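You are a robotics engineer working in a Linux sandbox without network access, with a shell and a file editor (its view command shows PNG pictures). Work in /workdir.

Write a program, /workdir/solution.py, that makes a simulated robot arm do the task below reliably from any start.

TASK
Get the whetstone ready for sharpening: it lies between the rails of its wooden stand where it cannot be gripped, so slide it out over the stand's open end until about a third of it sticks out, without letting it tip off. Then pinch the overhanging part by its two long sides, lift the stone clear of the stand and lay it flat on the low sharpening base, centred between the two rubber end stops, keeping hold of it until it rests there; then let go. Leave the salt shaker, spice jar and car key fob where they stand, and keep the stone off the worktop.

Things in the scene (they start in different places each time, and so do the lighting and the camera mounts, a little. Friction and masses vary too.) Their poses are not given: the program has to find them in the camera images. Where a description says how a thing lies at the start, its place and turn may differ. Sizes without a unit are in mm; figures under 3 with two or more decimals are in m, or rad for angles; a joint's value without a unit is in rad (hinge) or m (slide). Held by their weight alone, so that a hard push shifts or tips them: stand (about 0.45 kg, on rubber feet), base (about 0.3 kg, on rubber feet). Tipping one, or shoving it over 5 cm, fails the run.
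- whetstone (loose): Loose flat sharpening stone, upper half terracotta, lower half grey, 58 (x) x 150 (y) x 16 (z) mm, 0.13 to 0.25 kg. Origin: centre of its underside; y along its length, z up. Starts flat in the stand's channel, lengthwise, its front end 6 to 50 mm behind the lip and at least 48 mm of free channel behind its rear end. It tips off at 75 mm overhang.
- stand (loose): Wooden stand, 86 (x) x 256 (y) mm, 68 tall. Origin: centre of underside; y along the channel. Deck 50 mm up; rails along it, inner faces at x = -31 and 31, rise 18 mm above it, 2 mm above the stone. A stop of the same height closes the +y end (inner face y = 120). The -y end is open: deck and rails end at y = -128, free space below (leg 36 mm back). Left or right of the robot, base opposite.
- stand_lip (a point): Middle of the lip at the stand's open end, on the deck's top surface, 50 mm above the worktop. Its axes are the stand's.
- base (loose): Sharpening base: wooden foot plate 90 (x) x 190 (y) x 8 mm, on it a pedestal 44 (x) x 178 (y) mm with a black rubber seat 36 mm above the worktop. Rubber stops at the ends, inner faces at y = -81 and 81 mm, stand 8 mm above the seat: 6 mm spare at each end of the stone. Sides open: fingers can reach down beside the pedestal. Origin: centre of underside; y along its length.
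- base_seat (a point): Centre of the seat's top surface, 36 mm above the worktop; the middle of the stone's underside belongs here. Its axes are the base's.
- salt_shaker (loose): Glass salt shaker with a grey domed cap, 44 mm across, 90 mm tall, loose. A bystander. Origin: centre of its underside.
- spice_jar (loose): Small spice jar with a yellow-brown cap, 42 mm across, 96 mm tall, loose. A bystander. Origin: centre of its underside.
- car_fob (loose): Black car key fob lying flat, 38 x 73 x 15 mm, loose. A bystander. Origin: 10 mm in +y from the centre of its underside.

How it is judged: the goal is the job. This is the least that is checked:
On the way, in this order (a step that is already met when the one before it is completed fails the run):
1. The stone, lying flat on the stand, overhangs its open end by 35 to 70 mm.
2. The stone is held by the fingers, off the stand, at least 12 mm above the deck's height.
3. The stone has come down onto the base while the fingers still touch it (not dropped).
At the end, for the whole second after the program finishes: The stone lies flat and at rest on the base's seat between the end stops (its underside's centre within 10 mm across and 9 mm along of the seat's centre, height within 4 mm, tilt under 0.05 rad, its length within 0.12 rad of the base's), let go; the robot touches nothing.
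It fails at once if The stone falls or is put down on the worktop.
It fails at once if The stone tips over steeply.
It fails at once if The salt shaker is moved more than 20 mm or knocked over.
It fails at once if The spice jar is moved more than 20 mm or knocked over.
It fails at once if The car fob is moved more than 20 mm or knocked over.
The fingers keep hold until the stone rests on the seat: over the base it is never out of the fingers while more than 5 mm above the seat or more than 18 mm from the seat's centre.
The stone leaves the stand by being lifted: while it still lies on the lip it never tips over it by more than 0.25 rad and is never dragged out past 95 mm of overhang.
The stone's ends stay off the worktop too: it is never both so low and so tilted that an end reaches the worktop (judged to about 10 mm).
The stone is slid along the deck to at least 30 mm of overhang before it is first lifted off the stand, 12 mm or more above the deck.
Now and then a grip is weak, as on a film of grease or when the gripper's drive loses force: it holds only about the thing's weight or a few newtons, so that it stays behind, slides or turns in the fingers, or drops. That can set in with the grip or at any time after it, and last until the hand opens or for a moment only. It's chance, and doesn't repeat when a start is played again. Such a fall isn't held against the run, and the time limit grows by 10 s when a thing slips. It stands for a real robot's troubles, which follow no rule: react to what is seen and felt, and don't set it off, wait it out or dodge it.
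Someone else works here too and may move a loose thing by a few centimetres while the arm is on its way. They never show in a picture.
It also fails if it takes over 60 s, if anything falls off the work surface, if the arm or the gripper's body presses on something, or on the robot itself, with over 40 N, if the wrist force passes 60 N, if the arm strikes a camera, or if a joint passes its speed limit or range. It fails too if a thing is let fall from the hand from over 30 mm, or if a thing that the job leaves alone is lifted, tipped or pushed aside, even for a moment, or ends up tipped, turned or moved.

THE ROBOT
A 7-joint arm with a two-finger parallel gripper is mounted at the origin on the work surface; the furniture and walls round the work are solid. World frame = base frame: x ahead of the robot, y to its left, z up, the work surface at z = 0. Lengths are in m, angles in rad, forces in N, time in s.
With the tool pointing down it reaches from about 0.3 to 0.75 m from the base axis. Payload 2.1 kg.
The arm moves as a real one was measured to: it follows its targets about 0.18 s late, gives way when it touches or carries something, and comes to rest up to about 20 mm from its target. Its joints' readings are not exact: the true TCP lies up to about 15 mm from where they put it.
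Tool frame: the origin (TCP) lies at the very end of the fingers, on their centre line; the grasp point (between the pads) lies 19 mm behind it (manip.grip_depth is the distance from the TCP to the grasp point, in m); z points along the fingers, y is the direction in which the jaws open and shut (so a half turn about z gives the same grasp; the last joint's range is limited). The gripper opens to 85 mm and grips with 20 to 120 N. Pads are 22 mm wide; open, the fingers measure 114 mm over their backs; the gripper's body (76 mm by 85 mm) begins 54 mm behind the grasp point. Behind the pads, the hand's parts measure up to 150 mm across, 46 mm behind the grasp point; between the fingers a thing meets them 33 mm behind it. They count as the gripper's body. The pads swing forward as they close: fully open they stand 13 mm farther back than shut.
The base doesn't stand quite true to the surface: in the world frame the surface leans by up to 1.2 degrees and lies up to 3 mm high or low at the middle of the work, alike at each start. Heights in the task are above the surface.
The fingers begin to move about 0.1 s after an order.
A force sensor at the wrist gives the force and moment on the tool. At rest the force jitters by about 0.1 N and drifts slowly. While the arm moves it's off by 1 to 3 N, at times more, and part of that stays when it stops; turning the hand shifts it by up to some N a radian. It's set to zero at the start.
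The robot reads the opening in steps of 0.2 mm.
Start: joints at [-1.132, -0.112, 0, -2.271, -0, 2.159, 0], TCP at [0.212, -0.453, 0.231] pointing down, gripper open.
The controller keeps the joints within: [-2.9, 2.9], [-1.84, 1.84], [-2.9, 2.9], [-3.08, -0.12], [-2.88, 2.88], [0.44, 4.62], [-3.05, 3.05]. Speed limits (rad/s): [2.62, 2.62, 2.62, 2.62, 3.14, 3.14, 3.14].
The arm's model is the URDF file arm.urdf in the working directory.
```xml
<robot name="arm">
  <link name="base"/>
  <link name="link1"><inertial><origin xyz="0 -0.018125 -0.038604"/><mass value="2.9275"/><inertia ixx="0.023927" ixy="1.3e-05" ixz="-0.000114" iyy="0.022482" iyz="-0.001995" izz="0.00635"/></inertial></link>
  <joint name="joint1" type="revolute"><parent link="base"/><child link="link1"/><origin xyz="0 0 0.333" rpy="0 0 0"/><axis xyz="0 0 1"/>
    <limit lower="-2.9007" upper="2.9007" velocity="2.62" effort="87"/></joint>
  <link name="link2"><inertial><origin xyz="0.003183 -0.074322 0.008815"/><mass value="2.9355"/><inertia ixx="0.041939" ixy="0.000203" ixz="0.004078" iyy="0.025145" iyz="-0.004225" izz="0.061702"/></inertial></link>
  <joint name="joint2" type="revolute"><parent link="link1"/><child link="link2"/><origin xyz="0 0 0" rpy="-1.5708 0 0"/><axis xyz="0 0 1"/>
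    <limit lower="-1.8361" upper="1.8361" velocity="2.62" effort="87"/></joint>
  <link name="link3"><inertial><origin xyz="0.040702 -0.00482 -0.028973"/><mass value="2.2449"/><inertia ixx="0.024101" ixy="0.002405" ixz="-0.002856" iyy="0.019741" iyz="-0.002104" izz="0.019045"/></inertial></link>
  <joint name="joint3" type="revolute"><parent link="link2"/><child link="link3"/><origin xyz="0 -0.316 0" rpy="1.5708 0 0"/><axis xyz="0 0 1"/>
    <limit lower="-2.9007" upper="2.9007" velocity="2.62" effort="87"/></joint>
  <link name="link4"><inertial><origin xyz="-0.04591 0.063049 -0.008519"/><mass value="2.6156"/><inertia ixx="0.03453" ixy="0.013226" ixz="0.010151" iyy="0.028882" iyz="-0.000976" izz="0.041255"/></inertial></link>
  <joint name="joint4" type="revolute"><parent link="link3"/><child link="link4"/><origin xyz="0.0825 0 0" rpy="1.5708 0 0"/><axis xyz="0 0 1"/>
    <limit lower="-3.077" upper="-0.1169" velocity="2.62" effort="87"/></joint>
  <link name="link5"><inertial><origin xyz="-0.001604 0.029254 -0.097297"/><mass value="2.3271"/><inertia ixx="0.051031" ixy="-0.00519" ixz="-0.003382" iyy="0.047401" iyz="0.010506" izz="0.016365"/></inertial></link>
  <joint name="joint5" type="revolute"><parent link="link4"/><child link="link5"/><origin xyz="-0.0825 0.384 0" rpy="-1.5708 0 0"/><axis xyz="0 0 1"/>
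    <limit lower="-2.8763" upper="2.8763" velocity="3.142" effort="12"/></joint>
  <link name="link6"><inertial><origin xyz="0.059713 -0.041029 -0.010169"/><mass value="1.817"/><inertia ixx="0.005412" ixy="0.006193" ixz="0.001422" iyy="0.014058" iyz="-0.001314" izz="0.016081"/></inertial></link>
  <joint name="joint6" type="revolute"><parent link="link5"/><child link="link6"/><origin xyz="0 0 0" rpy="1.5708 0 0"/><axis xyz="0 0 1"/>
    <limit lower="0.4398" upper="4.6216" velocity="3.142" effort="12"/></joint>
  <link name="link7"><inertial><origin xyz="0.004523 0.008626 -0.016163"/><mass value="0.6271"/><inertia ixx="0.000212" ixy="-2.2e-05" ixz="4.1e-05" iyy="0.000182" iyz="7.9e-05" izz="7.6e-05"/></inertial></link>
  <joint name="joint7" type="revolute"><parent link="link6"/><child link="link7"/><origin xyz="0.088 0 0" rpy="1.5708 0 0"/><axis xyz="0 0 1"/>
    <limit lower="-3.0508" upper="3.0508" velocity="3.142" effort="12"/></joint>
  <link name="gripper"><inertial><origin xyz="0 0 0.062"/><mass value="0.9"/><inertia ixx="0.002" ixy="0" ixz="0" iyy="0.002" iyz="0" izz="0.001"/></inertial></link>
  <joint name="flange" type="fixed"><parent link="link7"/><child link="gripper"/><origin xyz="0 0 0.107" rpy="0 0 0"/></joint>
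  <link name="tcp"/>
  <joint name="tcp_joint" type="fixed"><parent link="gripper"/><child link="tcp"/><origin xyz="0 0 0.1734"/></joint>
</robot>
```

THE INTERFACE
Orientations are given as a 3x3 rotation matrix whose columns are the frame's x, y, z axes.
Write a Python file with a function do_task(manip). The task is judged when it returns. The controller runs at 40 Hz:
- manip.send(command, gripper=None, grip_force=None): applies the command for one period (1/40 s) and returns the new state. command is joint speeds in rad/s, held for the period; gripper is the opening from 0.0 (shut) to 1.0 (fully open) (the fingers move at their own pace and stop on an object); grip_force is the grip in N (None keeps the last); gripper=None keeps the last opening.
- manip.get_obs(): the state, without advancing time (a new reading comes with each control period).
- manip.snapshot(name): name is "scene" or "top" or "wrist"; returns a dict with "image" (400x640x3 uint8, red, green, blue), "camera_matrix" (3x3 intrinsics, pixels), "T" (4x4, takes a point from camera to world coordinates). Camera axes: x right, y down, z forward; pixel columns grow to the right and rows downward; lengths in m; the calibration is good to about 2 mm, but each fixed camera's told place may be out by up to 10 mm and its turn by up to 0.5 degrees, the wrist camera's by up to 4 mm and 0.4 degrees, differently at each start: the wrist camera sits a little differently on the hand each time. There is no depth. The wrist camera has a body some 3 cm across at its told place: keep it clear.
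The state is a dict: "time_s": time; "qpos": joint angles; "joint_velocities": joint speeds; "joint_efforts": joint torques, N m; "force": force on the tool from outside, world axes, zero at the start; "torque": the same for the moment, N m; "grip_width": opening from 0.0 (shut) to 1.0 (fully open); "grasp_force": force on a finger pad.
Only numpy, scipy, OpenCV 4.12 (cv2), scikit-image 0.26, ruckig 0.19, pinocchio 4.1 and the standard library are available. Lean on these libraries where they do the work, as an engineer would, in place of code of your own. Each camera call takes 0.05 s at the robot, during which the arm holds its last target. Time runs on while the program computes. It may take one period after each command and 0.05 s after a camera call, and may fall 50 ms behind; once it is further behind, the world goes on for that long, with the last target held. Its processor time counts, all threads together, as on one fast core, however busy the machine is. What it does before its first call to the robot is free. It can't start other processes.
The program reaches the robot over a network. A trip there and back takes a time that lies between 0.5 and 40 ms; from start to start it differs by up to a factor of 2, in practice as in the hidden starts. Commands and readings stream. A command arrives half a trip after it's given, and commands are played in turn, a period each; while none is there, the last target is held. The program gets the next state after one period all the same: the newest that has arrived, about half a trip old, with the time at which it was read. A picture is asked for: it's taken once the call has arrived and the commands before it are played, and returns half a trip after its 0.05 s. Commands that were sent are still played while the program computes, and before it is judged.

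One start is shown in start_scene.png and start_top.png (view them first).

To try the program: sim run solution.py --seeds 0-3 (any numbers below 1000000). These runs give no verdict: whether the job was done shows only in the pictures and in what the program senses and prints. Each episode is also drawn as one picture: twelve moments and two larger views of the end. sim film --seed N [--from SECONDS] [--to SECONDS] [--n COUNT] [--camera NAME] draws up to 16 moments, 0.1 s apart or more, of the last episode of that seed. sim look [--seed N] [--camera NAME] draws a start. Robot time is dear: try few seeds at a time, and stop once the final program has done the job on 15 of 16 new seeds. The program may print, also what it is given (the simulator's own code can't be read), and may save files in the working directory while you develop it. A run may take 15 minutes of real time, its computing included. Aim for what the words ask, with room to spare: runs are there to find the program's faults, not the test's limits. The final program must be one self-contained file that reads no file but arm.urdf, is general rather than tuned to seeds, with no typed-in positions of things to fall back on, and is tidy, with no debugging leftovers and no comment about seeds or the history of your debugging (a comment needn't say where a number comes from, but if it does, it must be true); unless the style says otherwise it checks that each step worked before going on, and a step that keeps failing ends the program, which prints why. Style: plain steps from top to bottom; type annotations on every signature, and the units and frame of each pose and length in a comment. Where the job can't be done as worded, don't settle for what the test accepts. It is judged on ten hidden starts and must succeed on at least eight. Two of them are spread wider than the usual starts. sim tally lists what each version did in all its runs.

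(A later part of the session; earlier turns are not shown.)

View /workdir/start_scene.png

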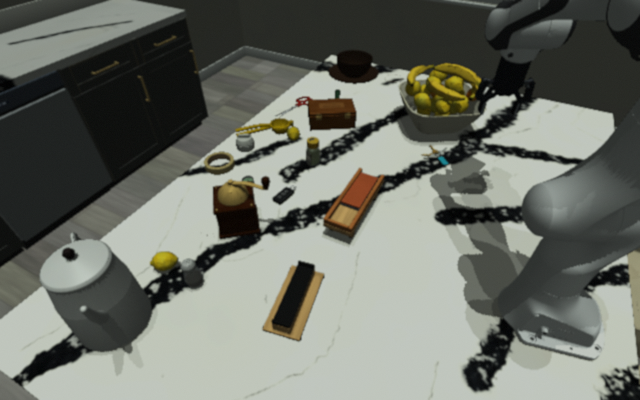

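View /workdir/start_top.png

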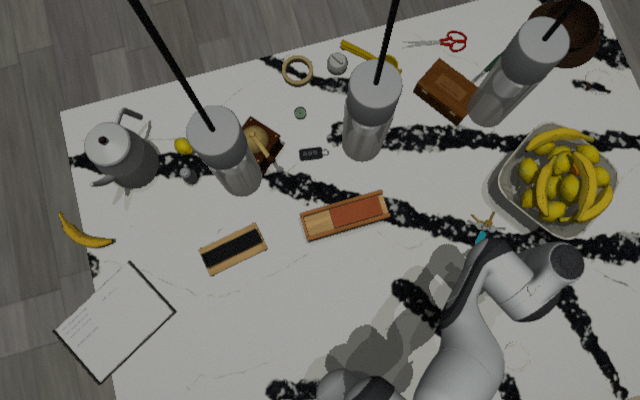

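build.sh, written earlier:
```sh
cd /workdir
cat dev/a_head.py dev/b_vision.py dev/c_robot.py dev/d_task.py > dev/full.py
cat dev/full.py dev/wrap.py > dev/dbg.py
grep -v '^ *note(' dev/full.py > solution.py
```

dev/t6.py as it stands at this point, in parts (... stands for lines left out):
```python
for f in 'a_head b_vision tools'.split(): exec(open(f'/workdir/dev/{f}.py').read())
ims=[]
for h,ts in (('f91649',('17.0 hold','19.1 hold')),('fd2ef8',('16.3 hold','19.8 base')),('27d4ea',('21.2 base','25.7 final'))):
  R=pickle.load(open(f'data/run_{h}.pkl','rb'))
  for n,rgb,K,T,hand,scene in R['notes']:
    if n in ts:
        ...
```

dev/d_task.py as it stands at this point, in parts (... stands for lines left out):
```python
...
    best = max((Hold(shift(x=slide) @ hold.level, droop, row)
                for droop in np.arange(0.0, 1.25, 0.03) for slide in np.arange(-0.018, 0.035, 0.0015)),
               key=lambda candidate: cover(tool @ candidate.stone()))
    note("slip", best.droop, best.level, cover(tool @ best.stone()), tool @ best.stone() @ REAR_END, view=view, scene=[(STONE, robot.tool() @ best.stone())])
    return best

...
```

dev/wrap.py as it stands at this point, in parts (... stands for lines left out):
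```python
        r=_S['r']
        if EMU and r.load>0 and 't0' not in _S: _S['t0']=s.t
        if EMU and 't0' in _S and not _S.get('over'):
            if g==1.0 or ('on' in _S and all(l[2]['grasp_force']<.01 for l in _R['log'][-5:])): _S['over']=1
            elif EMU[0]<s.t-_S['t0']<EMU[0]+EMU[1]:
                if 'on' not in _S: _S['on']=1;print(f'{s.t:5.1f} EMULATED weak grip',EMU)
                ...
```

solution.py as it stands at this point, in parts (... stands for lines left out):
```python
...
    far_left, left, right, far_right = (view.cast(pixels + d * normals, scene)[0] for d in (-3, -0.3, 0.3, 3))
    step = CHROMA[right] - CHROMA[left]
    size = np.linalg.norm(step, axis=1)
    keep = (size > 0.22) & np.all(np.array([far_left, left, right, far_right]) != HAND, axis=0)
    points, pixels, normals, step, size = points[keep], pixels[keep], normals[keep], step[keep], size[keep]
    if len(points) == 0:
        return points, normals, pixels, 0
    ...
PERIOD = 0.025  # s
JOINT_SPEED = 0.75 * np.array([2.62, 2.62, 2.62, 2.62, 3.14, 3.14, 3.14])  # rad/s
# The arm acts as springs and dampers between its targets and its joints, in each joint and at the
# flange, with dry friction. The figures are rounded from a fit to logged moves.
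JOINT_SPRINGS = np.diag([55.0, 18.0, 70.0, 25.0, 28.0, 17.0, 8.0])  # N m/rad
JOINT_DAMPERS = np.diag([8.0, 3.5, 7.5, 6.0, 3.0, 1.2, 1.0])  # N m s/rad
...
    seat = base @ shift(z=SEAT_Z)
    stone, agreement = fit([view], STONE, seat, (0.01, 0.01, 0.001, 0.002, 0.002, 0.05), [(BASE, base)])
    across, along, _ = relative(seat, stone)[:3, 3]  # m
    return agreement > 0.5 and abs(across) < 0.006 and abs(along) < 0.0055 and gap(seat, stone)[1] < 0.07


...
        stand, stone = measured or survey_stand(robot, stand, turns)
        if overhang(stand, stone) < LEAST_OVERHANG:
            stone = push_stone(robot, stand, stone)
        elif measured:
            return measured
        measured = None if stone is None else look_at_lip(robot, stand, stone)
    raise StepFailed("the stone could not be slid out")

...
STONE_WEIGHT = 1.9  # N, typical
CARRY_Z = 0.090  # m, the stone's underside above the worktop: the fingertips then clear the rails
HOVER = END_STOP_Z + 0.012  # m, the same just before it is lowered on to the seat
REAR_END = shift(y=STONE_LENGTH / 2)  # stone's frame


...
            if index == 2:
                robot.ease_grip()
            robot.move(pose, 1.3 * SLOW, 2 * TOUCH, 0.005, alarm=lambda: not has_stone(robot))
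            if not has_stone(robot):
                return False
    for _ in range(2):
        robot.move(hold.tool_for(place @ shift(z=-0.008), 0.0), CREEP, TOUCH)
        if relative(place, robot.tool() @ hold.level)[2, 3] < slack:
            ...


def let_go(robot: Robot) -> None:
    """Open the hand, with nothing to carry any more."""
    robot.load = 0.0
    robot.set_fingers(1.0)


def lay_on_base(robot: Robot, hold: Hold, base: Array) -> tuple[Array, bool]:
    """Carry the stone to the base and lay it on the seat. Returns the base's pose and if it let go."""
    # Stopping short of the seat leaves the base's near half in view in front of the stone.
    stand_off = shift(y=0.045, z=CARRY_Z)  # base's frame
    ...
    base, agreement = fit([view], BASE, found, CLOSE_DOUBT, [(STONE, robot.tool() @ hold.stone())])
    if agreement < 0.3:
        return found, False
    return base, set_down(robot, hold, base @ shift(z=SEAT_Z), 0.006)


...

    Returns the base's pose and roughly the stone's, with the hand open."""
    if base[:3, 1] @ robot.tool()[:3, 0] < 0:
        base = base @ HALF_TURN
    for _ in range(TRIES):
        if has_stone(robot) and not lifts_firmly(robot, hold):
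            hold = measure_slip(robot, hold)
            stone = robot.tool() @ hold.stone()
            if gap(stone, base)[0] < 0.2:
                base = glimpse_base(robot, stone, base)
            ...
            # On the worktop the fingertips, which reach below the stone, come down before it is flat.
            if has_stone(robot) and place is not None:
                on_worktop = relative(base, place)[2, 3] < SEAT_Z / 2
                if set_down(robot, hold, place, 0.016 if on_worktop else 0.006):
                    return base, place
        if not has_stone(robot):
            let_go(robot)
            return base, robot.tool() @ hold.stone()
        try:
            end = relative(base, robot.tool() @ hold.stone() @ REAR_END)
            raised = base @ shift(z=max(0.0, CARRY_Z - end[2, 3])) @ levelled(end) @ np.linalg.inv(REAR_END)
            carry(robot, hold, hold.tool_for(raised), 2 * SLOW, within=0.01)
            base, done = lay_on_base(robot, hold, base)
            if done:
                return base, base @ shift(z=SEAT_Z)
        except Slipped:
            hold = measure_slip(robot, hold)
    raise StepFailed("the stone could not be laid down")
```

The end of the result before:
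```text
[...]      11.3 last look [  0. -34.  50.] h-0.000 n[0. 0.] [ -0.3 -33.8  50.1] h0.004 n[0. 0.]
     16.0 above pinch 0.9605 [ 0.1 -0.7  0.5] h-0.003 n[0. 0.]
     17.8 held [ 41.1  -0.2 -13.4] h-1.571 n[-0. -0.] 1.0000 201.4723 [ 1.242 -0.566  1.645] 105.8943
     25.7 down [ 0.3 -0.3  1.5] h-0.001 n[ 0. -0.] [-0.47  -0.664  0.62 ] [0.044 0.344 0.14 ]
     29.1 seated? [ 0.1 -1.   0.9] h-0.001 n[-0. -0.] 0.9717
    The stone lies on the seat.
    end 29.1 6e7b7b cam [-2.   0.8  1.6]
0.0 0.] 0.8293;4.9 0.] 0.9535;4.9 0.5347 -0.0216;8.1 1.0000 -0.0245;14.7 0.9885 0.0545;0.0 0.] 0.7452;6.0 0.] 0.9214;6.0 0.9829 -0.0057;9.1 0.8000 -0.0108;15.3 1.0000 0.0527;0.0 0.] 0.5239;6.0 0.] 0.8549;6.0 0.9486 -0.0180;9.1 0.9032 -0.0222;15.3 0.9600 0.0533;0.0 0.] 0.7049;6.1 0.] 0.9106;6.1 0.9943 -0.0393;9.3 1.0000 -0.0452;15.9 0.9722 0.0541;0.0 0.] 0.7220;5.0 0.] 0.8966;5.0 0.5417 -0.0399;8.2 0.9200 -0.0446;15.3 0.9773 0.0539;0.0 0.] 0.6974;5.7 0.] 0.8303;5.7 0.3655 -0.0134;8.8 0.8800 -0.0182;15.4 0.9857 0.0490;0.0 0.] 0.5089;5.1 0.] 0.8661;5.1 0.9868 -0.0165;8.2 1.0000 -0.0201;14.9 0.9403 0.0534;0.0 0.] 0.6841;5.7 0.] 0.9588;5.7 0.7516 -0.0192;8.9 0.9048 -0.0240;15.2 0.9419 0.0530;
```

```bash
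cd /workdir; cat > dev/t6.py <<'E'
for f in 'a_head b_vision tools'.split(): exec(open(f'/workdir/dev/{f}.py').read())
ims=[]
for h,ts in (('778d96',('5.7 stand','15.4 stand','29.0 seated?')),('de2d86',('5.0 stand',)),('311058',('4.9 stand','31.1 seated?'))):
  R=pickle.load(open(f'data/run_{h}.pkl','rb'))
  for n,rgb,K,T,hand,scene in R['notes']:
    if n in ts:
        rgb=rgb.astype(np.float32);v=View(rgb,chroma_of(rgb),K,T,hand);ims.append(draw(v,scene,3)[250:750,480:1440])
tile(ims,2)
E
python3 dev/t6.py; sed -n '/^seed 11/,/^seed 12/p' b1.txt | sed -n '14,40p' | cut -c1-150
```

View /workdir/m.png

```text
     15.5 above pinch 0.8000 [-0.1  2.4 -0.1] h-0.002 n[ 0. -0.]
     16.9 held [ 37.8  -0.3 -14. ] h-1.571 n[-0. -0.] 1.0000 192.8037 [0.437 0.584 1.424] 106.0458
     17.6 lift 192.8089 0.0562 106.0611 [ 0.641  0.173 -1.615]
     18.3 carry True 192.8006 0.0562 106.0518 [ 0.701  0.116 -1.392]
     19.8 carry True 192.8823 0.0572 33.7914 [-0.023  0.123 -1.344]
     19.8 base [ 593.2 -234.3    4.4] h-0.174 n[-0.016  0.005] 0.3560 0.6462
     20.8 carry False 196.6042 0.0560 111.0485 [-0.616  2.671  3.027]
     20.8 slip 0.0600 [ 39.3  -0.3 -14. ] h-1.571 n[-0. -0.] 1665.1860 [ 603.8 -157.1   54.8] h-0.182 n[-0.005  0.059]
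     21.8 lift 197.1312 0.0560 110.5006 [ 0.137  0.607 -1.562]
     22.5 carry True 197.1513 0.0560 110.4495 [ 0.443  0.063 -1.205]
     23.3 carry True 197.0340 0.0560 110.4480 [ 0.007  0.751 -1.586]
     23.3 base [ 593.2 -234.2    4.2] h-0.175 n[-0.016  0.004] 0.3714 0.8692
     24.6 carry True 197.1615 0.0560 110.4368 [-0.039  0.286 -1.135]
     24.6 hover [ 592.5 -234.     3.8] h-0.171 n[-0.016  0.004] 0.8684
     25.0 arc 0 [-0.206  0.05  -1.459] 110.4377
     25.6 arc 1 [-3.315  2.449  7.177] 111.3006
     26.9 arc 2 [-0.499 -0.086  0.283] 8.3708
     27.8 down [ 0.1 -2.1  3.3] h-0.001 n[-0.002  0.001] [ 0.058  0.171 -0.102] [-0.006  0.142  0.023]
     31.1 seated? [-0.  -4.2  0.3] h0.004 n[0. 0.] 0.9906
    The stone lies on the seat.
    end 31.1 311058 cam [-2.4  1.2 -1.6]
seed 12: ran (30.23 s, 1.47 s of it while the program computed)
seed 11 drawn, picture: /workdir/pics/film_59_11.png
seed 12 drawn, picture: /workdir/pics/film_59_12.png
```

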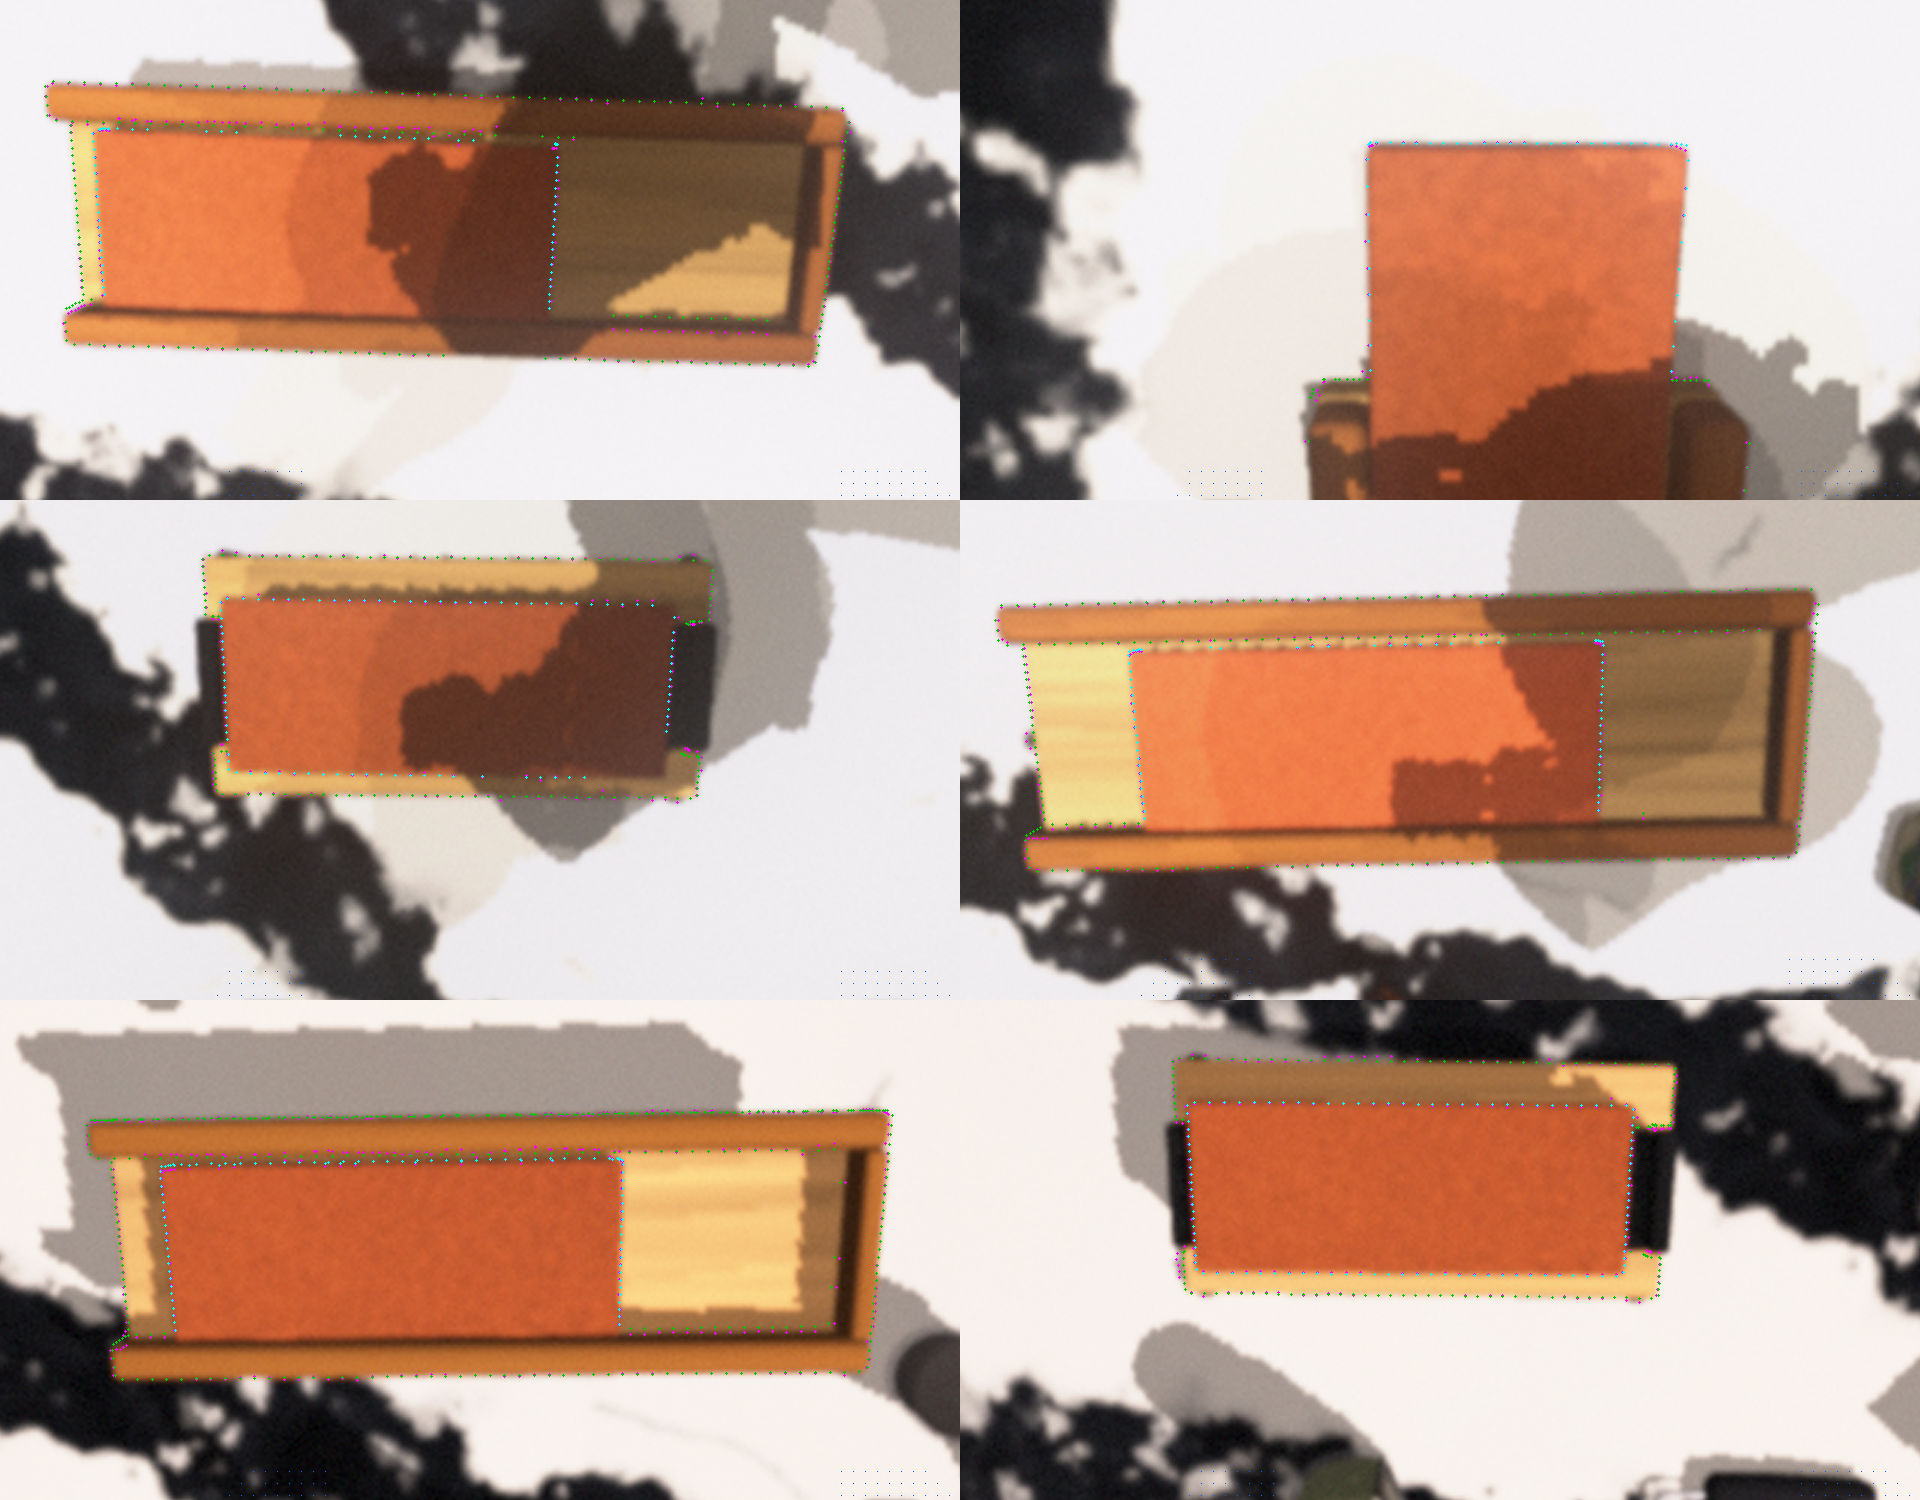

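```bash
cd /workdir; python3 - <<'E'
def sub(a,b):
    global s
    assert a in s,a
    s=s.replace(a,b)
s=open('dev/b_vision.py').read()
sub('''    keep = (size > 0.22) & np.all(np.array([far_left, left, right, far_right]) != HAND, axis=0)
''','''    distinct = np.minimum(size, np.linalg.norm(CHROMA[far_right] - CHROMA[far_left], axis=1)) > 0.22
    keep = distinct & np.all(np.array([far_left, left, right, far_right]) != HAND, axis=0)
''')
open('dev/b_vision.py','w').write(s)
s=open('dev/c_robot.py').read()
sub("rounded from a fit to","rounded from fits to")
open('dev/c_robot.py','w').write(s)
s=open('dev/d_task.py').read()
sub('''    """Open the hand, with nothing to carry any more."""
    robot.load = 0.0
    robot.set_fingers(1.0)''','''    """Open the hand just wide enough to come clear of the stone."""
    robot.load = 0.0
    robot.set_fingers((STONE_WIDTH + 0.016) / MAX_OPENING)''')
sub('''def lay_on_base(robot: Robot, hold: Hold, base: Array) -> tuple[Array, bool]:
    """Carry the stone to the base and lay it on the seat. Returns the base's pose and if it let go."""''','''def lay_on_base(robot: Robot, hold: Hold, base: Array, slack: float) -> tuple[Array, bool]:
    """Carry the stone to the base and lay it on the seat (slack in m, see set_down).

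    Returns the base's pose and whether the stone was let go there."""''')
sub("shift(z=SEAT_Z), 0.006)","shift(z=SEAT_Z), slack)");sub("if on_worktop else 0.006","if on_worktop else SLACK")
sub("REAR_END = ","SLACK = 0.006  # m; a stone that stops higher than this above its place is not lying on it\nREAR_END = ")
sub('''        base = base @ HALF_TURN
    for _ in range(TRIES):''','''        base = base @ HALF_TURN
    slack = SLACK
    for _ in range(TRIES):''')
sub('''lay_on_base(robot, hold, base)
            if done:
                return base, base @ shift(z=SEAT_Z)
''','''lay_on_base(robot, hold, base, slack)
            if done:
                return base, base @ shift(z=SEAT_Z)
            slack = 0.025  # m; if it is borne that high again when aimed anew, it has sunk in the fingers
''')
sub('''    return agreement > 0.5 and abs(across)''','''    print(f"The stone is seen {1000 * across:.1f} mm across and {1000 * along:.1f} mm along from the seat's centre.")
    return agreement > 0.5 and abs(across)''')
sub('''        elif measured:
''','''        elif measured:
            print(f"The stone overhangs by {1000 * overhang(stand, stone):.0f} mm.")
''')
sub('''    note("slip", best''','''    print(f"The stone has slipped in the fingers and droops by {best.droop:.2f} rad.")
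    note("slip", best''')
sub('''lifts_firmly(robot, hold):
            hold =''','''lifts_firmly(robot, hold):
            print("The grip is weak.")
            hold =''')
sub('''        if not has_stone(robot):
            let_go(robot)''','''        if not has_stone(robot):
            print("The stone has left the fingers.")
            let_go(robot)''')
open('dev/d_task.py','w').write(s)
s=open('dev/wrap.py').read()
sub("if g==1.0 or","if g>0.8 or")
open('dev/wrap.py','w').write(s)
E
sh dev/build.sh; awk 'length>120' solution.py; wc -l solution.py; sed -n '/finding the things/,$p' solution.py
```

```text
1044 solution.py
# ---------------------------------------------------------------- finding the things

TRIES = 4
# Tool pointing down, jaws across a thing's length, wrist camera towards the thing's -y end.
HAND_DOWN = turn(z=np.pi / 2) @ turn(x=np.pi)
HALF_TURN = turn(z=np.pi)
SURVEY_HEIGHT = 0.23  # m, TCP above the kitchen's clutter
SURVEY_REACH = 0.73  # m from the robot's axis
NEARBY_TURNS = np.arange(-0.35, 0.36, 0.05)  # rad
LOOSE_DOUBT = (0.02, 0.02, 0.012, 0.012, 0.01, 0.1)  # m and rad, see fit()
CLOSE_DOUBT = (0.008, 0.008, 0.002, 0.002, 0.002, 0.008)
MOVED = 0.012  # m; a thing found this far from where it was has been moved


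def find_roughly(robot: Robot, pattern: Pattern, name: str) -> Array:
    """Pose of a thing from the fixed cameras, anywhere within the arm's reach ahead."""
    views = [robot.look("top"), robot.look("scene")]
    pose, score = search(views, pattern, shift(x=0.45), 0.5, np.arange(-np.pi, np.pi, 0.1), cell=0.005)
    if score < 0.02:
        raise StepFailed(f"the {name} is not in sight")
    return pose


def look_across(robot: Robot, thing: Array) -> View:
    """Take a wrist picture from above a pose, with its y axis across the picture."""
    frame = levelled(thing)
    if frame[:2, 0] @ frame[:2, 3] < 0:
        frame = frame @ HALF_TURN
    goal = frame @ shift(0.04, 0.017) @ turn(x=np.pi)
    goal[:2, 3] *= min(1.0, SURVEY_REACH / np.linalg.norm(goal[:2, 3]))
    goal[2, 3] = SURVEY_HEIGHT
    robot.rise_to(SURVEY_HEIGHT - 0.04)
    robot.fingers = 1.0
    robot.go(goal, within=0.006)
    return robot.look()


def measure_base(view: View, base: Array, doubt: Sequence[float],
                 others: Sequence[Placed] = ()) -> tuple[Array, bool]:
    """The base's pose, looked for around its last one, and whether the picture bears it out."""
    rough, score = search([view], BASE_PATTERN, base, 0.07, NEARBY_TURNS, blockers=others)
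    found, agreement = fit([view], BASE, rough, doubt, others)
    return (found, True) if score > 0.02 and agreement > 0.5 else (base, False)


def survey_base(robot: Robot, base: Array) -> Array:
    """The base's pose, measured from above its rough pose."""
    for _ in range(TRIES):
        base, sure = measure_base(look_across(robot, base), base, LOOSE_DOUBT)
        if sure:
            return base
        base = find_roughly(robot, BASE_PATTERN, "base")
    raise StepFailed("the base cannot be made out from above")


def stone_in_channel(view: View, stand: Array) -> Array:
    """The stone's likeliest pose in the stand's frame: it is the reddest stretch of the channel."""
    along = np.arange(-0.23, STOP_Y - 0.008, 0.001)  # m, stand's frame
    x, y = np.meshgrid(np.linspace(-0.018, 0.018, 7), along)
    pixels = view.project(apply(stand, np.dstack([x, y, np.full_like(x, DECK_Z + STONE_HEIGHT)])))
    seen = view.contains(pixels, 0) & np.isinf(view.cast(pixels.reshape(-1, 2), [])[1]).reshape(x.shape)
    redness = sample(view.chroma, pixels).sum(axis=2)
    evidence = np.clip(redness - np.percentile(redness * seen, 90) + 0.25, -0.1, 0.1) * seen
    totals = np.convolve(evidence.sum(axis=1), np.ones(round(STONE_LENGTH / 0.001)), "valid")
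    return shift(0.0, along[np.argmax(totals)] + STONE_LENGTH / 2, DECK_Z)


def measure_stand(view: View, stand: Array, doubt: Sequence[float]) -> tuple[Array, Array, bool]:
    """Poses of the stand and of the stone in its channel, and whether the picture bears them out."""
    first, _ = fit([view], STAND, stand, doubt, [(STONE, stand @ stone_in_channel(view, stand))], (12, 6, 3))
    stone, stone_agreement = fit([view], STONE, first @ stone_in_channel(view, first),
                                 (0.001, 0.005, 0.0003, 0.0003, 0.0003, 0.005), [(STAND, first)], (5, 3))
    found, agreement = fit([view], STAND, first, np.array(doubt) / 4, [(STONE, stone)], (3,))
    return found, stone, min(agreement, stone_agreement) > 0.35


def survey_stand(robot: Robot, stand: Array, turns: Array) -> tuple[Array, Array]:
    """Poses of the stand and the stone, measured from above the stand's rough pose.

    turns (rad) are the turns from that pose that the stand may have."""
    for _ in range(TRIES):
        view = look_across(robot, stand)
        rough, score = search([view], STAND_PATTERN, levelled(stand), 0.08, turns)
        if score < 0.15:
            stand = find_roughly(robot, STAND_PATTERN, "stand")
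            continue
        stand, stone, sure = measure_stand(view, rough, LOOSE_DOUBT)
        if sure:
            return stand, stone
    raise StepFailed("the stand and the stone cannot be made out from above")


def survey_stone(robot: Robot, stand: Array, base: Array, stone: Array) -> Array:
    """The pose of the stone, which was let go or lost near the given pose."""
    for _ in range(TRIES):
        first = look_across(robot, stone)
        plane = levelled(stone)
        plane[2, 3] = base[2, 3] + 0.03
        stone, score = search([first], STONE_PATTERN, plane, 0.15, np.arange(-np.pi / 2, np.pi / 2, 0.06), 0.004)
        if score < 0.15:
            stone = find_roughly(robot, STONE_PATTERN, "stone")
            continue

        # It may lie flat on anything or lean on it; a second picture from one side tells which.
        beside = max((stone @ shift(y=side) for side in (-0.05, 0.05)), key=lambda pose: gap(pose, plane)[0])
        views = [first, look_across(robot, beside)]
        cover = red_cover(views[1])
        fits = [fit(views, STONE, stone @ shift(z=height - 0.03) @ turn(x=lean), (0.02, 0.02, 0.01, 0.1, 0.02, 0.1),
                    [(STAND, stand), (BASE, base)], (12, 6, 3))
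                for height, lean in ((0.0, 0.0), (DECK_Z + 0.002, 0.0), (RAIL_Z, 0.0), (0.03, -0.4), (0.03, 0.4))]
        found, agreement = max(fits, key=lambda result: cover(result[0]) * (1 + result[1]))
        if agreement > 0.4:
            return found
    raise StepFailed("the stone cannot be made out; it may lie on its side or upside down")


def overhang(stand: Array, stone: Array) -> float:
    """How far the stone sticks out over the lip, m."""
    return LIP_Y + STONE_LENGTH / 2 - relative(stand, stone)[1, 3]


def in_channel(stand: Array, stone: Array) -> bool:
    """Whether the stone lies flat on the stand's deck."""
    inside = relative(stand, stone)
    x, y, z = inside[:3, 3]  # m, stand's frame
    return abs(x) < 0.012 and LIP_Y < y < STOP_Y and abs(z - DECK_Z) < 0.007 and abs(inside[1, 1]) > np.cos(0.09)


def seated(robot: Robot, base: Array) -> bool:
    """Look whether the stone lies on the seat, in line with it and between the end stops."""
    view = look_across(robot, base)
    base, _ = fit([view], BASE, base, CLOSE_DOUBT, [(STONE, base @ shift(z=SEAT_Z))])
    seat = base @ shift(z=SEAT_Z)
    stone, agreement = fit([view], STONE, seat, (0.01, 0.01, 0.001, 0.002, 0.002, 0.05), [(BASE, base)])
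    across, along, _ = relative(seat, stone)[:3, 3]  # m
    print(f"The stone is seen {1000 * across:.1f} mm across and {1000 * along:.1f} mm along from the seat's centre.")
    return agreement > 0.5 and abs(across) < 0.006 and abs(along) < 0.0055 and gap(seat, stone)[1] < 0.07


# ---------------------------------------------------------------- sliding the stone out

OVERHANG, LEAST_OVERHANG = 0.055, 0.046  # m
ABOVE_RAILS = RAIL_Z + 0.025  # m, stand's frame
TOUCH = 5.0  # N


def stone_at_overhang(stand: Array) -> Array:
    """The stone's pose once it has been slid out."""
    return stand @ shift(y=LIP_Y + STONE_LENGTH / 2 - OVERHANG, z=DECK_Z)


def pinch_offset(from_end: float, below: float = 0.015) -> Array:
    """TCP pose, stone's frame, for a pinch from_end m from the -y end and below m under the underside."""
    return shift(y=from_end - STONE_LENGTH / 2, z=-below) @ HAND_DOWN


def offset_at_lip(stand: Array, stone: Array) -> Array:
    """TCP pose, stone's frame, for pinching the overhang with the pads just clear of the lip."""
    return pinch_offset(min(overhang(stand, stone) - PAD_WIDTH / 2 - 0.007, 0.042))


def go_above(robot: Robot, goal: Array) -> None:
    """Take the TCP to the goal, crossing over at no less than its present height."""
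    drop = robot.tool()[2, 3] - goal[2, 3]
    if drop > 0.03:
        robot.go(shift(z=0.75 * drop) @ goal, within=0.03)
    robot.go(goal)


def push_stone(robot: Robot, stand: Array, stone: Array) -> Optional[Array]:
    """Put the shut fingers into the channel behind the stone and push it out to the overhang.

    Returns the stone's expected pose, or None if things were not where they had been seen."""
    rear = relative(stand, stone)[1, 3] + STONE_LENGTH / 2  # m, stand's frame
    clearance = min(0.013, (STOP_Y - rear - PAD_WIDTH) / 2)  # m between the fingers and the stone
    if clearance < 0.003:
        raise StepFailed("there is no room for the fingers behind the stone")
    entry = shift(y=rear + clearance + PAD_WIDTH / 2)  # stand's frame
    distance = clearance + OVERHANG - overhang(stand, stone)  # m
    robot.rise_to(stand[2, 3] + ABOVE_RAILS)
    robot.fingers = 0.0
    go_above(robot, stand @ entry @ shift(z=ABOVE_RAILS) @ HAND_DOWN)

    # From here only the rails and the stone's rear end show; that end fixes the place along them.
    close, seen, sure = measure_stand(robot.look(), stand, CLOSE_DOUBT)
    close = close @ shift(y=relative(close, seen)[1, 3] - relative(stand, stone)[1, 3])
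    if not sure or gap(close @ entry, stand @ entry)[0] > MOVED:
        return None
    robot.go(close @ entry @ shift(z=RAIL_Z + 0.008) @ HAND_DOWN, SLOW)

    # Feel for the deck, then push a little above it.
    robot.move(close @ entry @ shift(z=DECK_Z - 0.010) @ HAND_DOWN, 1.5 * CREEP, TOUCH)
    deck = relative(close, robot.tool())[2, 3]  # m, stand's frame
    if not -0.008 < deck - DECK_Z < 0.011:
        return None
    start = close @ entry @ shift(z=deck + 0.006)
    robot.go(start @ HAND_DOWN, SLOW)
    if gap(stone_in_channel(robot.look(), close), relative(stand, stone))[0] > 0.008:
        return None
    free = robot.move(start @ shift(y=-distance) @ HAND_DOWN, SLOW, force_limit=8.0)
    robot.go(robot.tool() @ shift(x=0.005, z=-0.004), SLOW, within=0.004)
    return stone_at_overhang(close) if free else None


def look_at_lip(robot: Robot, stand: Array, stone: Array) -> Optional[tuple[Array, Array]]:
    """Hold the open hand over the overhang and measure stand and stone; None if they have moved."""
    robot.rise_to(stand[2, 3] + ABOVE_RAILS)
    robot.fingers = 1.0
    go_above(robot, stone @ offset_at_lip(stand, stone) @ shift(x=0.025, z=-0.055))
    close, seen, sure = measure_stand(robot.look(), stand, CLOSE_DOUBT)
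    return (close, seen) if sure and gap(close, stand)[0] < MOVED else None


def slide_out(robot: Robot, stand: Array, stone: Optional[Array]) -> tuple[Array, Array]:
    """Bring the stone to its overhang, given the rough poses (the stone's, if it is known).

    Returns the stand's and the stone's poses as seen from close by."""
    turns = np.r_[NEARBY_TURNS, NEARBY_TURNS + np.pi] if stone is None else NEARBY_TURNS
    measured = None
    if stone is not None and overhang(stand, stone) >= LEAST_OVERHANG:
        measured = look_at_lip(robot, stand, stone)
    for _ in range(TRIES + 1):
        stand, stone = measured or survey_stand(robot, stand, turns)
        if overhang(stand, stone) < LEAST_OVERHANG:
            stone = push_stone(robot, stand, stone)
        elif measured:
            print(f"The stone overhangs by {1000 * overhang(stand, stone):.0f} mm.")
            return measured
        measured = None if stone is None else look_at_lip(robot, stand, stone)
    raise StepFailed("the stone could not be slid out")


# ---------------------------------------------------------------- holding the stone

STONE_WEIGHT = 1.9  # N, typical
CARRY_Z = 0.090  # m, the stone's underside above the worktop: the fingertips then clear the rails
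HOVER = END_STOP_Z + 0.012  # m, the same just before it is lowered on to the seat
SLACK = 0.006  # m; a stone that stops higher than this above its place is not lying on it
REAR_END = shift(y=STONE_LENGTH / 2)  # stone's frame


class Slipped(Exception):
    """The stone has moved in the fingers or left them."""


@dataclass
class Hold:
    """How the stone sits in the fingers."""
    level: Array  # its pose in the tool frame, were it not drooping
    droop: float  # rad by which its far end has swung down about the pads
    front_row: float  # pixel row at which the wrist camera sees its near end

    def stone(self, droop: Optional[float] = None) -> Array:
        """The stone's pose in the tool frame, at the present or the given droop (rad)."""
        pads = self.level[2, 3] - STONE_HEIGHT / 2  # m, tool frame
        return shift(z=pads) @ turn(y=-(self.droop if droop is None else droop)) @ shift(z=-pads) @ self.level

    def tool_for(self, place: Array, droop: Optional[float] = None) -> Array:
        """TCP pose that has the stone's lower far edge where it would be with the stone at place."""
        droop = self.droop if droop is None else droop
        stone = place @ REAR_END @ turn(x=-droop) @ np.linalg.inv(REAR_END)
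        return stone @ np.linalg.inv(self.stone(droop))


def front_row(view: View) -> float:
    """Pixel row at which the stone's red, followed up from between the fingers, comes to an end."""
    column, _ = view.project(apply(view.hand[1], np.array([0.0, 0.0, -0.03]))).astype(int)
    redness = view.chroma[:290, column - 20:column + 20].sum(axis=2).mean(axis=1)
    row = int(np.max(np.nonzero(redness < 0.55)[0], initial=0))
    return float(np.interp(0.55, redness[row:row + 2], np.arange(290)[row:row + 2]))


def has_stone(robot: Robot) -> bool:
    """Whether the fingers press on something as wide as the stone."""
    return abs(robot.opening() - STONE_WIDTH) < 0.008 and robot.state["grasp_force"] > 0.2


def pinch(robot: Robot, stone: Array, offset: Array, others: Sequence[Placed]) -> Optional[Hold]:
    """Grip the stone with the TCP at an offset (stone's frame). None, with the hand open, on a miss."""
    go_above(robot, stone @ offset @ shift(z=-0.04))
    seen, agreement = fit([robot.look()], STONE, stone, (0.008, 0.008, 0.002, 0.002, 0.002, 0.015), others)
    if agreement < 0.35 or gap(seen, stone)[0] > MOVED or not robot.move(seen @ offset, SLOW, TOUCH):
        return None
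    along, _, down = relative(robot.tool(), seen)[:3, 3]  # m, tool frame
    robot.set_fingers(0.0)

    # The pads square the stone up; just how far along and how high it sits is measured.
    view = robot.look()
    squared = robot.tool() @ shift(along, 0.0, down) @ np.linalg.inv(HAND_DOWN)
    seen, agreement = fit([view], STONE, squared, (0.001, 0.003, 0.001, 1e-4, 1e-4, 0.002), others)
    if not has_stone(robot) or agreement < 0.3:
        robot.set_fingers(1.0)
        return None
    robot.load = STONE_WEIGHT
    return Hold(relative(robot.tool(), seen), 0.0, front_row(view))


def pinch_where_it_lies(robot: Robot, stand: Array, base: Array, stone: Array) -> Optional[Hold]:
    """Grip a stone that is out of the stand's channel, near its higher end if it leans."""
    lean = stone[2, 1]  # rise of the +y end per m
    if lean > 0.1 or (lean > -0.1 and stone[:3, 1] @ stand[:3, 1] < 0):
        stone = stone @ HALF_TURN
    if tilt(relative(base, stone)) < 0.05:
        stone = base @ levelled(relative(base, stone))

    # The fingertips stay just above the worktop, or above the rails if the stone lies on those.
    spot = stone @ shift(y=0.038 - STONE_LENGTH / 2)
    height = relative(base, spot)[2, 3]  # m, of the underside
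    if np.all(np.abs(relative(stand, spot)[:2, 3]) < (0.07, 0.14)) and height > DECK_Z:
        height -= RAIL_Z
    offset = pinch_offset(0.038, float(np.clip(height - 0.012, -0.001, 0.015)))
    return pinch(robot, stone, offset, [(STAND, stand), (BASE, base)])


def unmoved(robot: Robot, hold: Hold, view: View) -> bool:
    """Whether the stone still sits in the fingers as it did."""
    return has_stone(robot) and abs(front_row(view) - hold.front_row) < 2.2


def lifts_firmly(robot: Robot, hold: Hold) -> bool:
    """Raise the hand a little and tell whether the stone comes along in a firm grip."""
    def weak() -> bool:
        return robot.state["grasp_force"] < FIRM_GRIP / 2

    robot.move(shift(z=0.018) @ robot.tool(), SLOW, 2 * TOUCH, 0.003, alarm=weak)
    view = robot.look()
    return unmoved(robot, hold, view) and not weak()


def carry(robot: Robot, hold: Hold, goal: Array, speed: float, within: float = 0.003) -> View:
    """Take the TCP to the goal and a wrist picture there, stopping to look whenever something is felt."""
    def alarm() -> bool:
        return robot.jolt > 0.25 or robot.state["grasp_force"] < squeeze / 2

    for _ in range(2 * TRIES):
        # Long crossings keep away from the far side of the worktop, where tall things stand.
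        start, squeeze = robot.tool(), robot.state["grasp_force"]
        bow = np.clip((start[0, 3] + goal[0, 3]) / 2 - 0.57, 0.0, 0.2 * abs(goal[1, 3] - start[1, 3]))
        arrived = robot.move(goal, speed, TOUCH + 2, within, bow, alarm)
        view = robot.look()
        if not unmoved(robot, hold, view):
            raise Slipped
        if arrived:
            return view
    raise StepFailed("the stone keeps running into something")


def measure_slip(robot: Robot, hold: Hold) -> Hold:
    """How the stone sits in the fingers now that it may have swung down or slid along."""
    view = robot.look()
    if unmoved(robot, hold, view) or not has_stone(robot):
        return hold
    cover, tool, row = red_cover(view), robot.tool(), front_row(view)
    best = max((Hold(shift(x=slide) @ hold.level, droop, row)
                for droop in np.arange(0.0, 1.25, 0.03) for slide in np.arange(-0.018, 0.035, 0.0015)),
               key=lambda candidate: cover(tool @ candidate.stone()))
    print(f"The stone has slipped in the fingers and droops by {best.droop:.2f} rad.")
    return best


def set_down(robot: Robot, hold: Hold, place: Array, slack: float) -> bool:
    """Lower the stone on to a place (its pose there) and let go once it is within slack m of lying.

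    Returns False if it was lost on the way, or if it is still held because something is under it.
    A drooping stone is landed on its low end and swung flat about that, turning between the pads."""
    if hold.droop > 0:
        droops = np.linspace(hold.droop, 0.0, 2 + int(hold.droop / 0.35))[:-1]
        swing = [hold.tool_for(place @ shift(y=-0.016 * np.sin(droop)), droop) for droop in droops]
        over = shift(z=robot.tool()[2, 3] - swing[0][2, 3]) @ swing[0]
        for index, pose in enumerate([over, *swing, hold.tool_for(place @ shift(z=0.010), 0.0)]):
            if index == 2:
                robot.ease_grip()
            robot.move(pose, 1.3 * SLOW, 2 * TOUCH, 0.005, alarm=lambda: not has_stone(robot))
            if not has_stone(robot):
                return False
    for _ in range(2):
        robot.move(hold.tool_for(place @ shift(z=-0.008), 0.0), CREEP, TOUCH)
        if relative(place, robot.tool() @ hold.level)[2, 3] < slack:
            let_go(robot)
            return True
        robot.ease_grip()  # lets a slight droop straighten out
    robot.set_fingers(0.0)
    return False


def let_go(robot: Robot) -> None:
    """Open the hand just wide enough to come clear of the stone."""
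    robot.load = 0.0
    robot.set_fingers((STONE_WIDTH + 0.016) / MAX_OPENING)


def lay_on_base(robot: Robot, hold: Hold, base: Array, slack: float) -> tuple[Array, bool]:
    """Carry the stone to the base and lay it on the seat (slack in m, see set_down).

    Returns the base's pose and whether the stone was let go there."""
    # Stopping short of the seat leaves the base's near half in view in front of the stone.
    stand_off = shift(y=0.045, z=CARRY_Z)  # base's frame
    for _ in range(TRIES):
        view = carry(robot, hold, hold.tool_for(base @ stand_off), CARRY)
        found, sure = measure_base(view, base, (0.02, 0.02, 0.003, 0.003, 0.002, 0.1),
                                   [(STONE, robot.tool() @ hold.stone())])
        if sure and gap(found, base)[0] < MOVED:
            break
        if not sure:
            stand_off = stand_off @ shift(y=-0.01, z=0.03)
        base = found
    else:
        raise StepFailed("the base cannot be made out past the stone")

    view = carry(robot, hold, hold.tool_for(found @ shift(z=HOVER)), 2 * SLOW, within=0.0015)
    base, agreement = fit([view], BASE, found, CLOSE_DOUBT, [(STONE, robot.tool() @ hold.stone())])
    if agreement < 0.3:
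        return found, False
    return base, set_down(robot, hold, base @ shift(z=SEAT_Z), slack)


def glimpse_base(robot: Robot, stone: Array, base: Array) -> Array:
    """The base's pose, seen past the held stone (at a pose) without moving the arm."""
    if relative(base, stone)[1, 3] > 0:
        view = robot.look()
    else:  # the stone hides the base from the wrist, but serves to correct the scene camera's place
        view = robot.look("scene")
        seen, _ = fit([view], STONE[:1], stone, (0.008, 0.008, 0.008, 1e-4, 1e-4, 1e-4))
        view.camera[:3, 3] += stone[:3, 3] - seen[:3, 3]
    return measure_base(view, base, (0.02, 0.02, 0.001, 0.001, 0.001, 0.1), [(STONE, stone)])[0]


def refuge(stone: Array, stand: Array, base: Array) -> Optional[Array]:
    """Where to lay a stone (at a pose) for a new grip: on what its low end is on, or None if that hangs free."""
    end = stone @ REAR_END
    on_stand, on_base = relative(stand, end)[:3, 3], relative(base, end)[:3, 3]  # m
    if abs(on_stand[0]) < 0.06 and LIP_Y < on_stand[1] < 0.2 and on_stand[2] > DECK_Z / 2:
        return stone_at_overhang(stand)
    if abs(on_base[0]) < 0.04 and -0.09 < on_base[1] < 0.16 and on_base[2] > SEAT_Z / 2:
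        return base @ shift(z=SEAT_Z)
    if on_base[2] > 0.025:
        return None

    # That end is down on the worktop: draw it towards the robot until the fingers have room.
    place = base @ shift(z=-on_base[2]) @ levelled(relative(base, end)) @ np.linalg.inv(REAR_END)
    while any(np.all(np.abs(relative(thing, place)[:2, 3]) < room)
              for thing, room in ((stand, (0.115, 0.22)), (base, (0.115, 0.19)))):
        place = shift(x=-0.01) @ place
    return place


def deliver(robot: Robot, hold: Hold, stand: Array, base: Array) -> tuple[Array, Array]:
    """Take the gripped stone to the base or, if the grip gives way, to where it can be gripped anew.

    Returns the base's pose and roughly the stone's, with the hand open."""
    if base[:3, 1] @ robot.tool()[:3, 0] < 0:
        base = base @ HALF_TURN
    slack = SLACK
    for _ in range(TRIES):
        if has_stone(robot) and not lifts_firmly(robot, hold):
            print("The grip is weak.")
            hold = measure_slip(robot, hold)
            stone = robot.tool() @ hold.stone()
            if gap(stone, base)[0] < 0.2:
                base = glimpse_base(robot, stone, base)
            place = refuge(stone, stand, base)
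            # On the worktop the fingertips, which reach below the stone, come down before it is flat.
            if has_stone(robot) and place is not None:
                on_worktop = relative(base, place)[2, 3] < SEAT_Z / 2
                if set_down(robot, hold, place, 0.016 if on_worktop else SLACK):
                    return base, place
        if not has_stone(robot):
            print("The stone has left the fingers.")
            let_go(robot)
            return base, robot.tool() @ hold.stone()
        try:
            end = relative(base, robot.tool() @ hold.stone() @ REAR_END)
            raised = base @ shift(z=max(0.0, CARRY_Z - end[2, 3])) @ levelled(end) @ np.linalg.inv(REAR_END)
            carry(robot, hold, hold.tool_for(raised), 2 * SLOW, within=0.01)
            base, done = lay_on_base(robot, hold, base, slack)
            if done:
                return base, base @ shift(z=SEAT_Z)
            slack = 0.025  # m; if it is borne that high again when aimed anew, it has sunk in the fingers
        except Slipped:
            hold = measure_slip(robot, hold)
    raise StepFailed("the stone could not be laid down")


# ---------------------------------------------------------------- the job

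def do_job(robot: Robot) -> None:
    """Slide the stone out, then grip it and take it to the base until it is seen to lie on the seat."""
    robot.look()
    stand = find_roughly(robot, STAND_PATTERN, "stand")
    base = survey_base(robot, find_roughly(robot, BASE_PATTERN, "base"))
    stone = None
    for _ in range(TRIES + 2):
        if stone is None or in_channel(stand, stone):
            stand, stone = slide_out(robot, stand, stone)
            hold = pinch(robot, stone, offset_at_lip(stand, stone), [(STAND, stand)])
        else:
            hold = pinch_where_it_lies(robot, stand, base, stone)
        if hold is not None:
            base, stone = deliver(robot, hold, stand, base)
            if gap(base @ shift(z=SEAT_Z), stone)[0] < MOVED and seated(robot, base):
                return
        if not in_channel(stand, stone):
            stone = survey_stone(robot, stand, base, stone)
    raise StepFailed("the stone is still not on the seat")


def do_task(manip: Any) -> None:
    """Entry point: does the job, or prints why it could not."""
    try:
        do_job(Robot(manip))
        print("The stone lies on the seat.")
    except StepFailed as reason:
        print(f"Stopped: {reason}.")
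```

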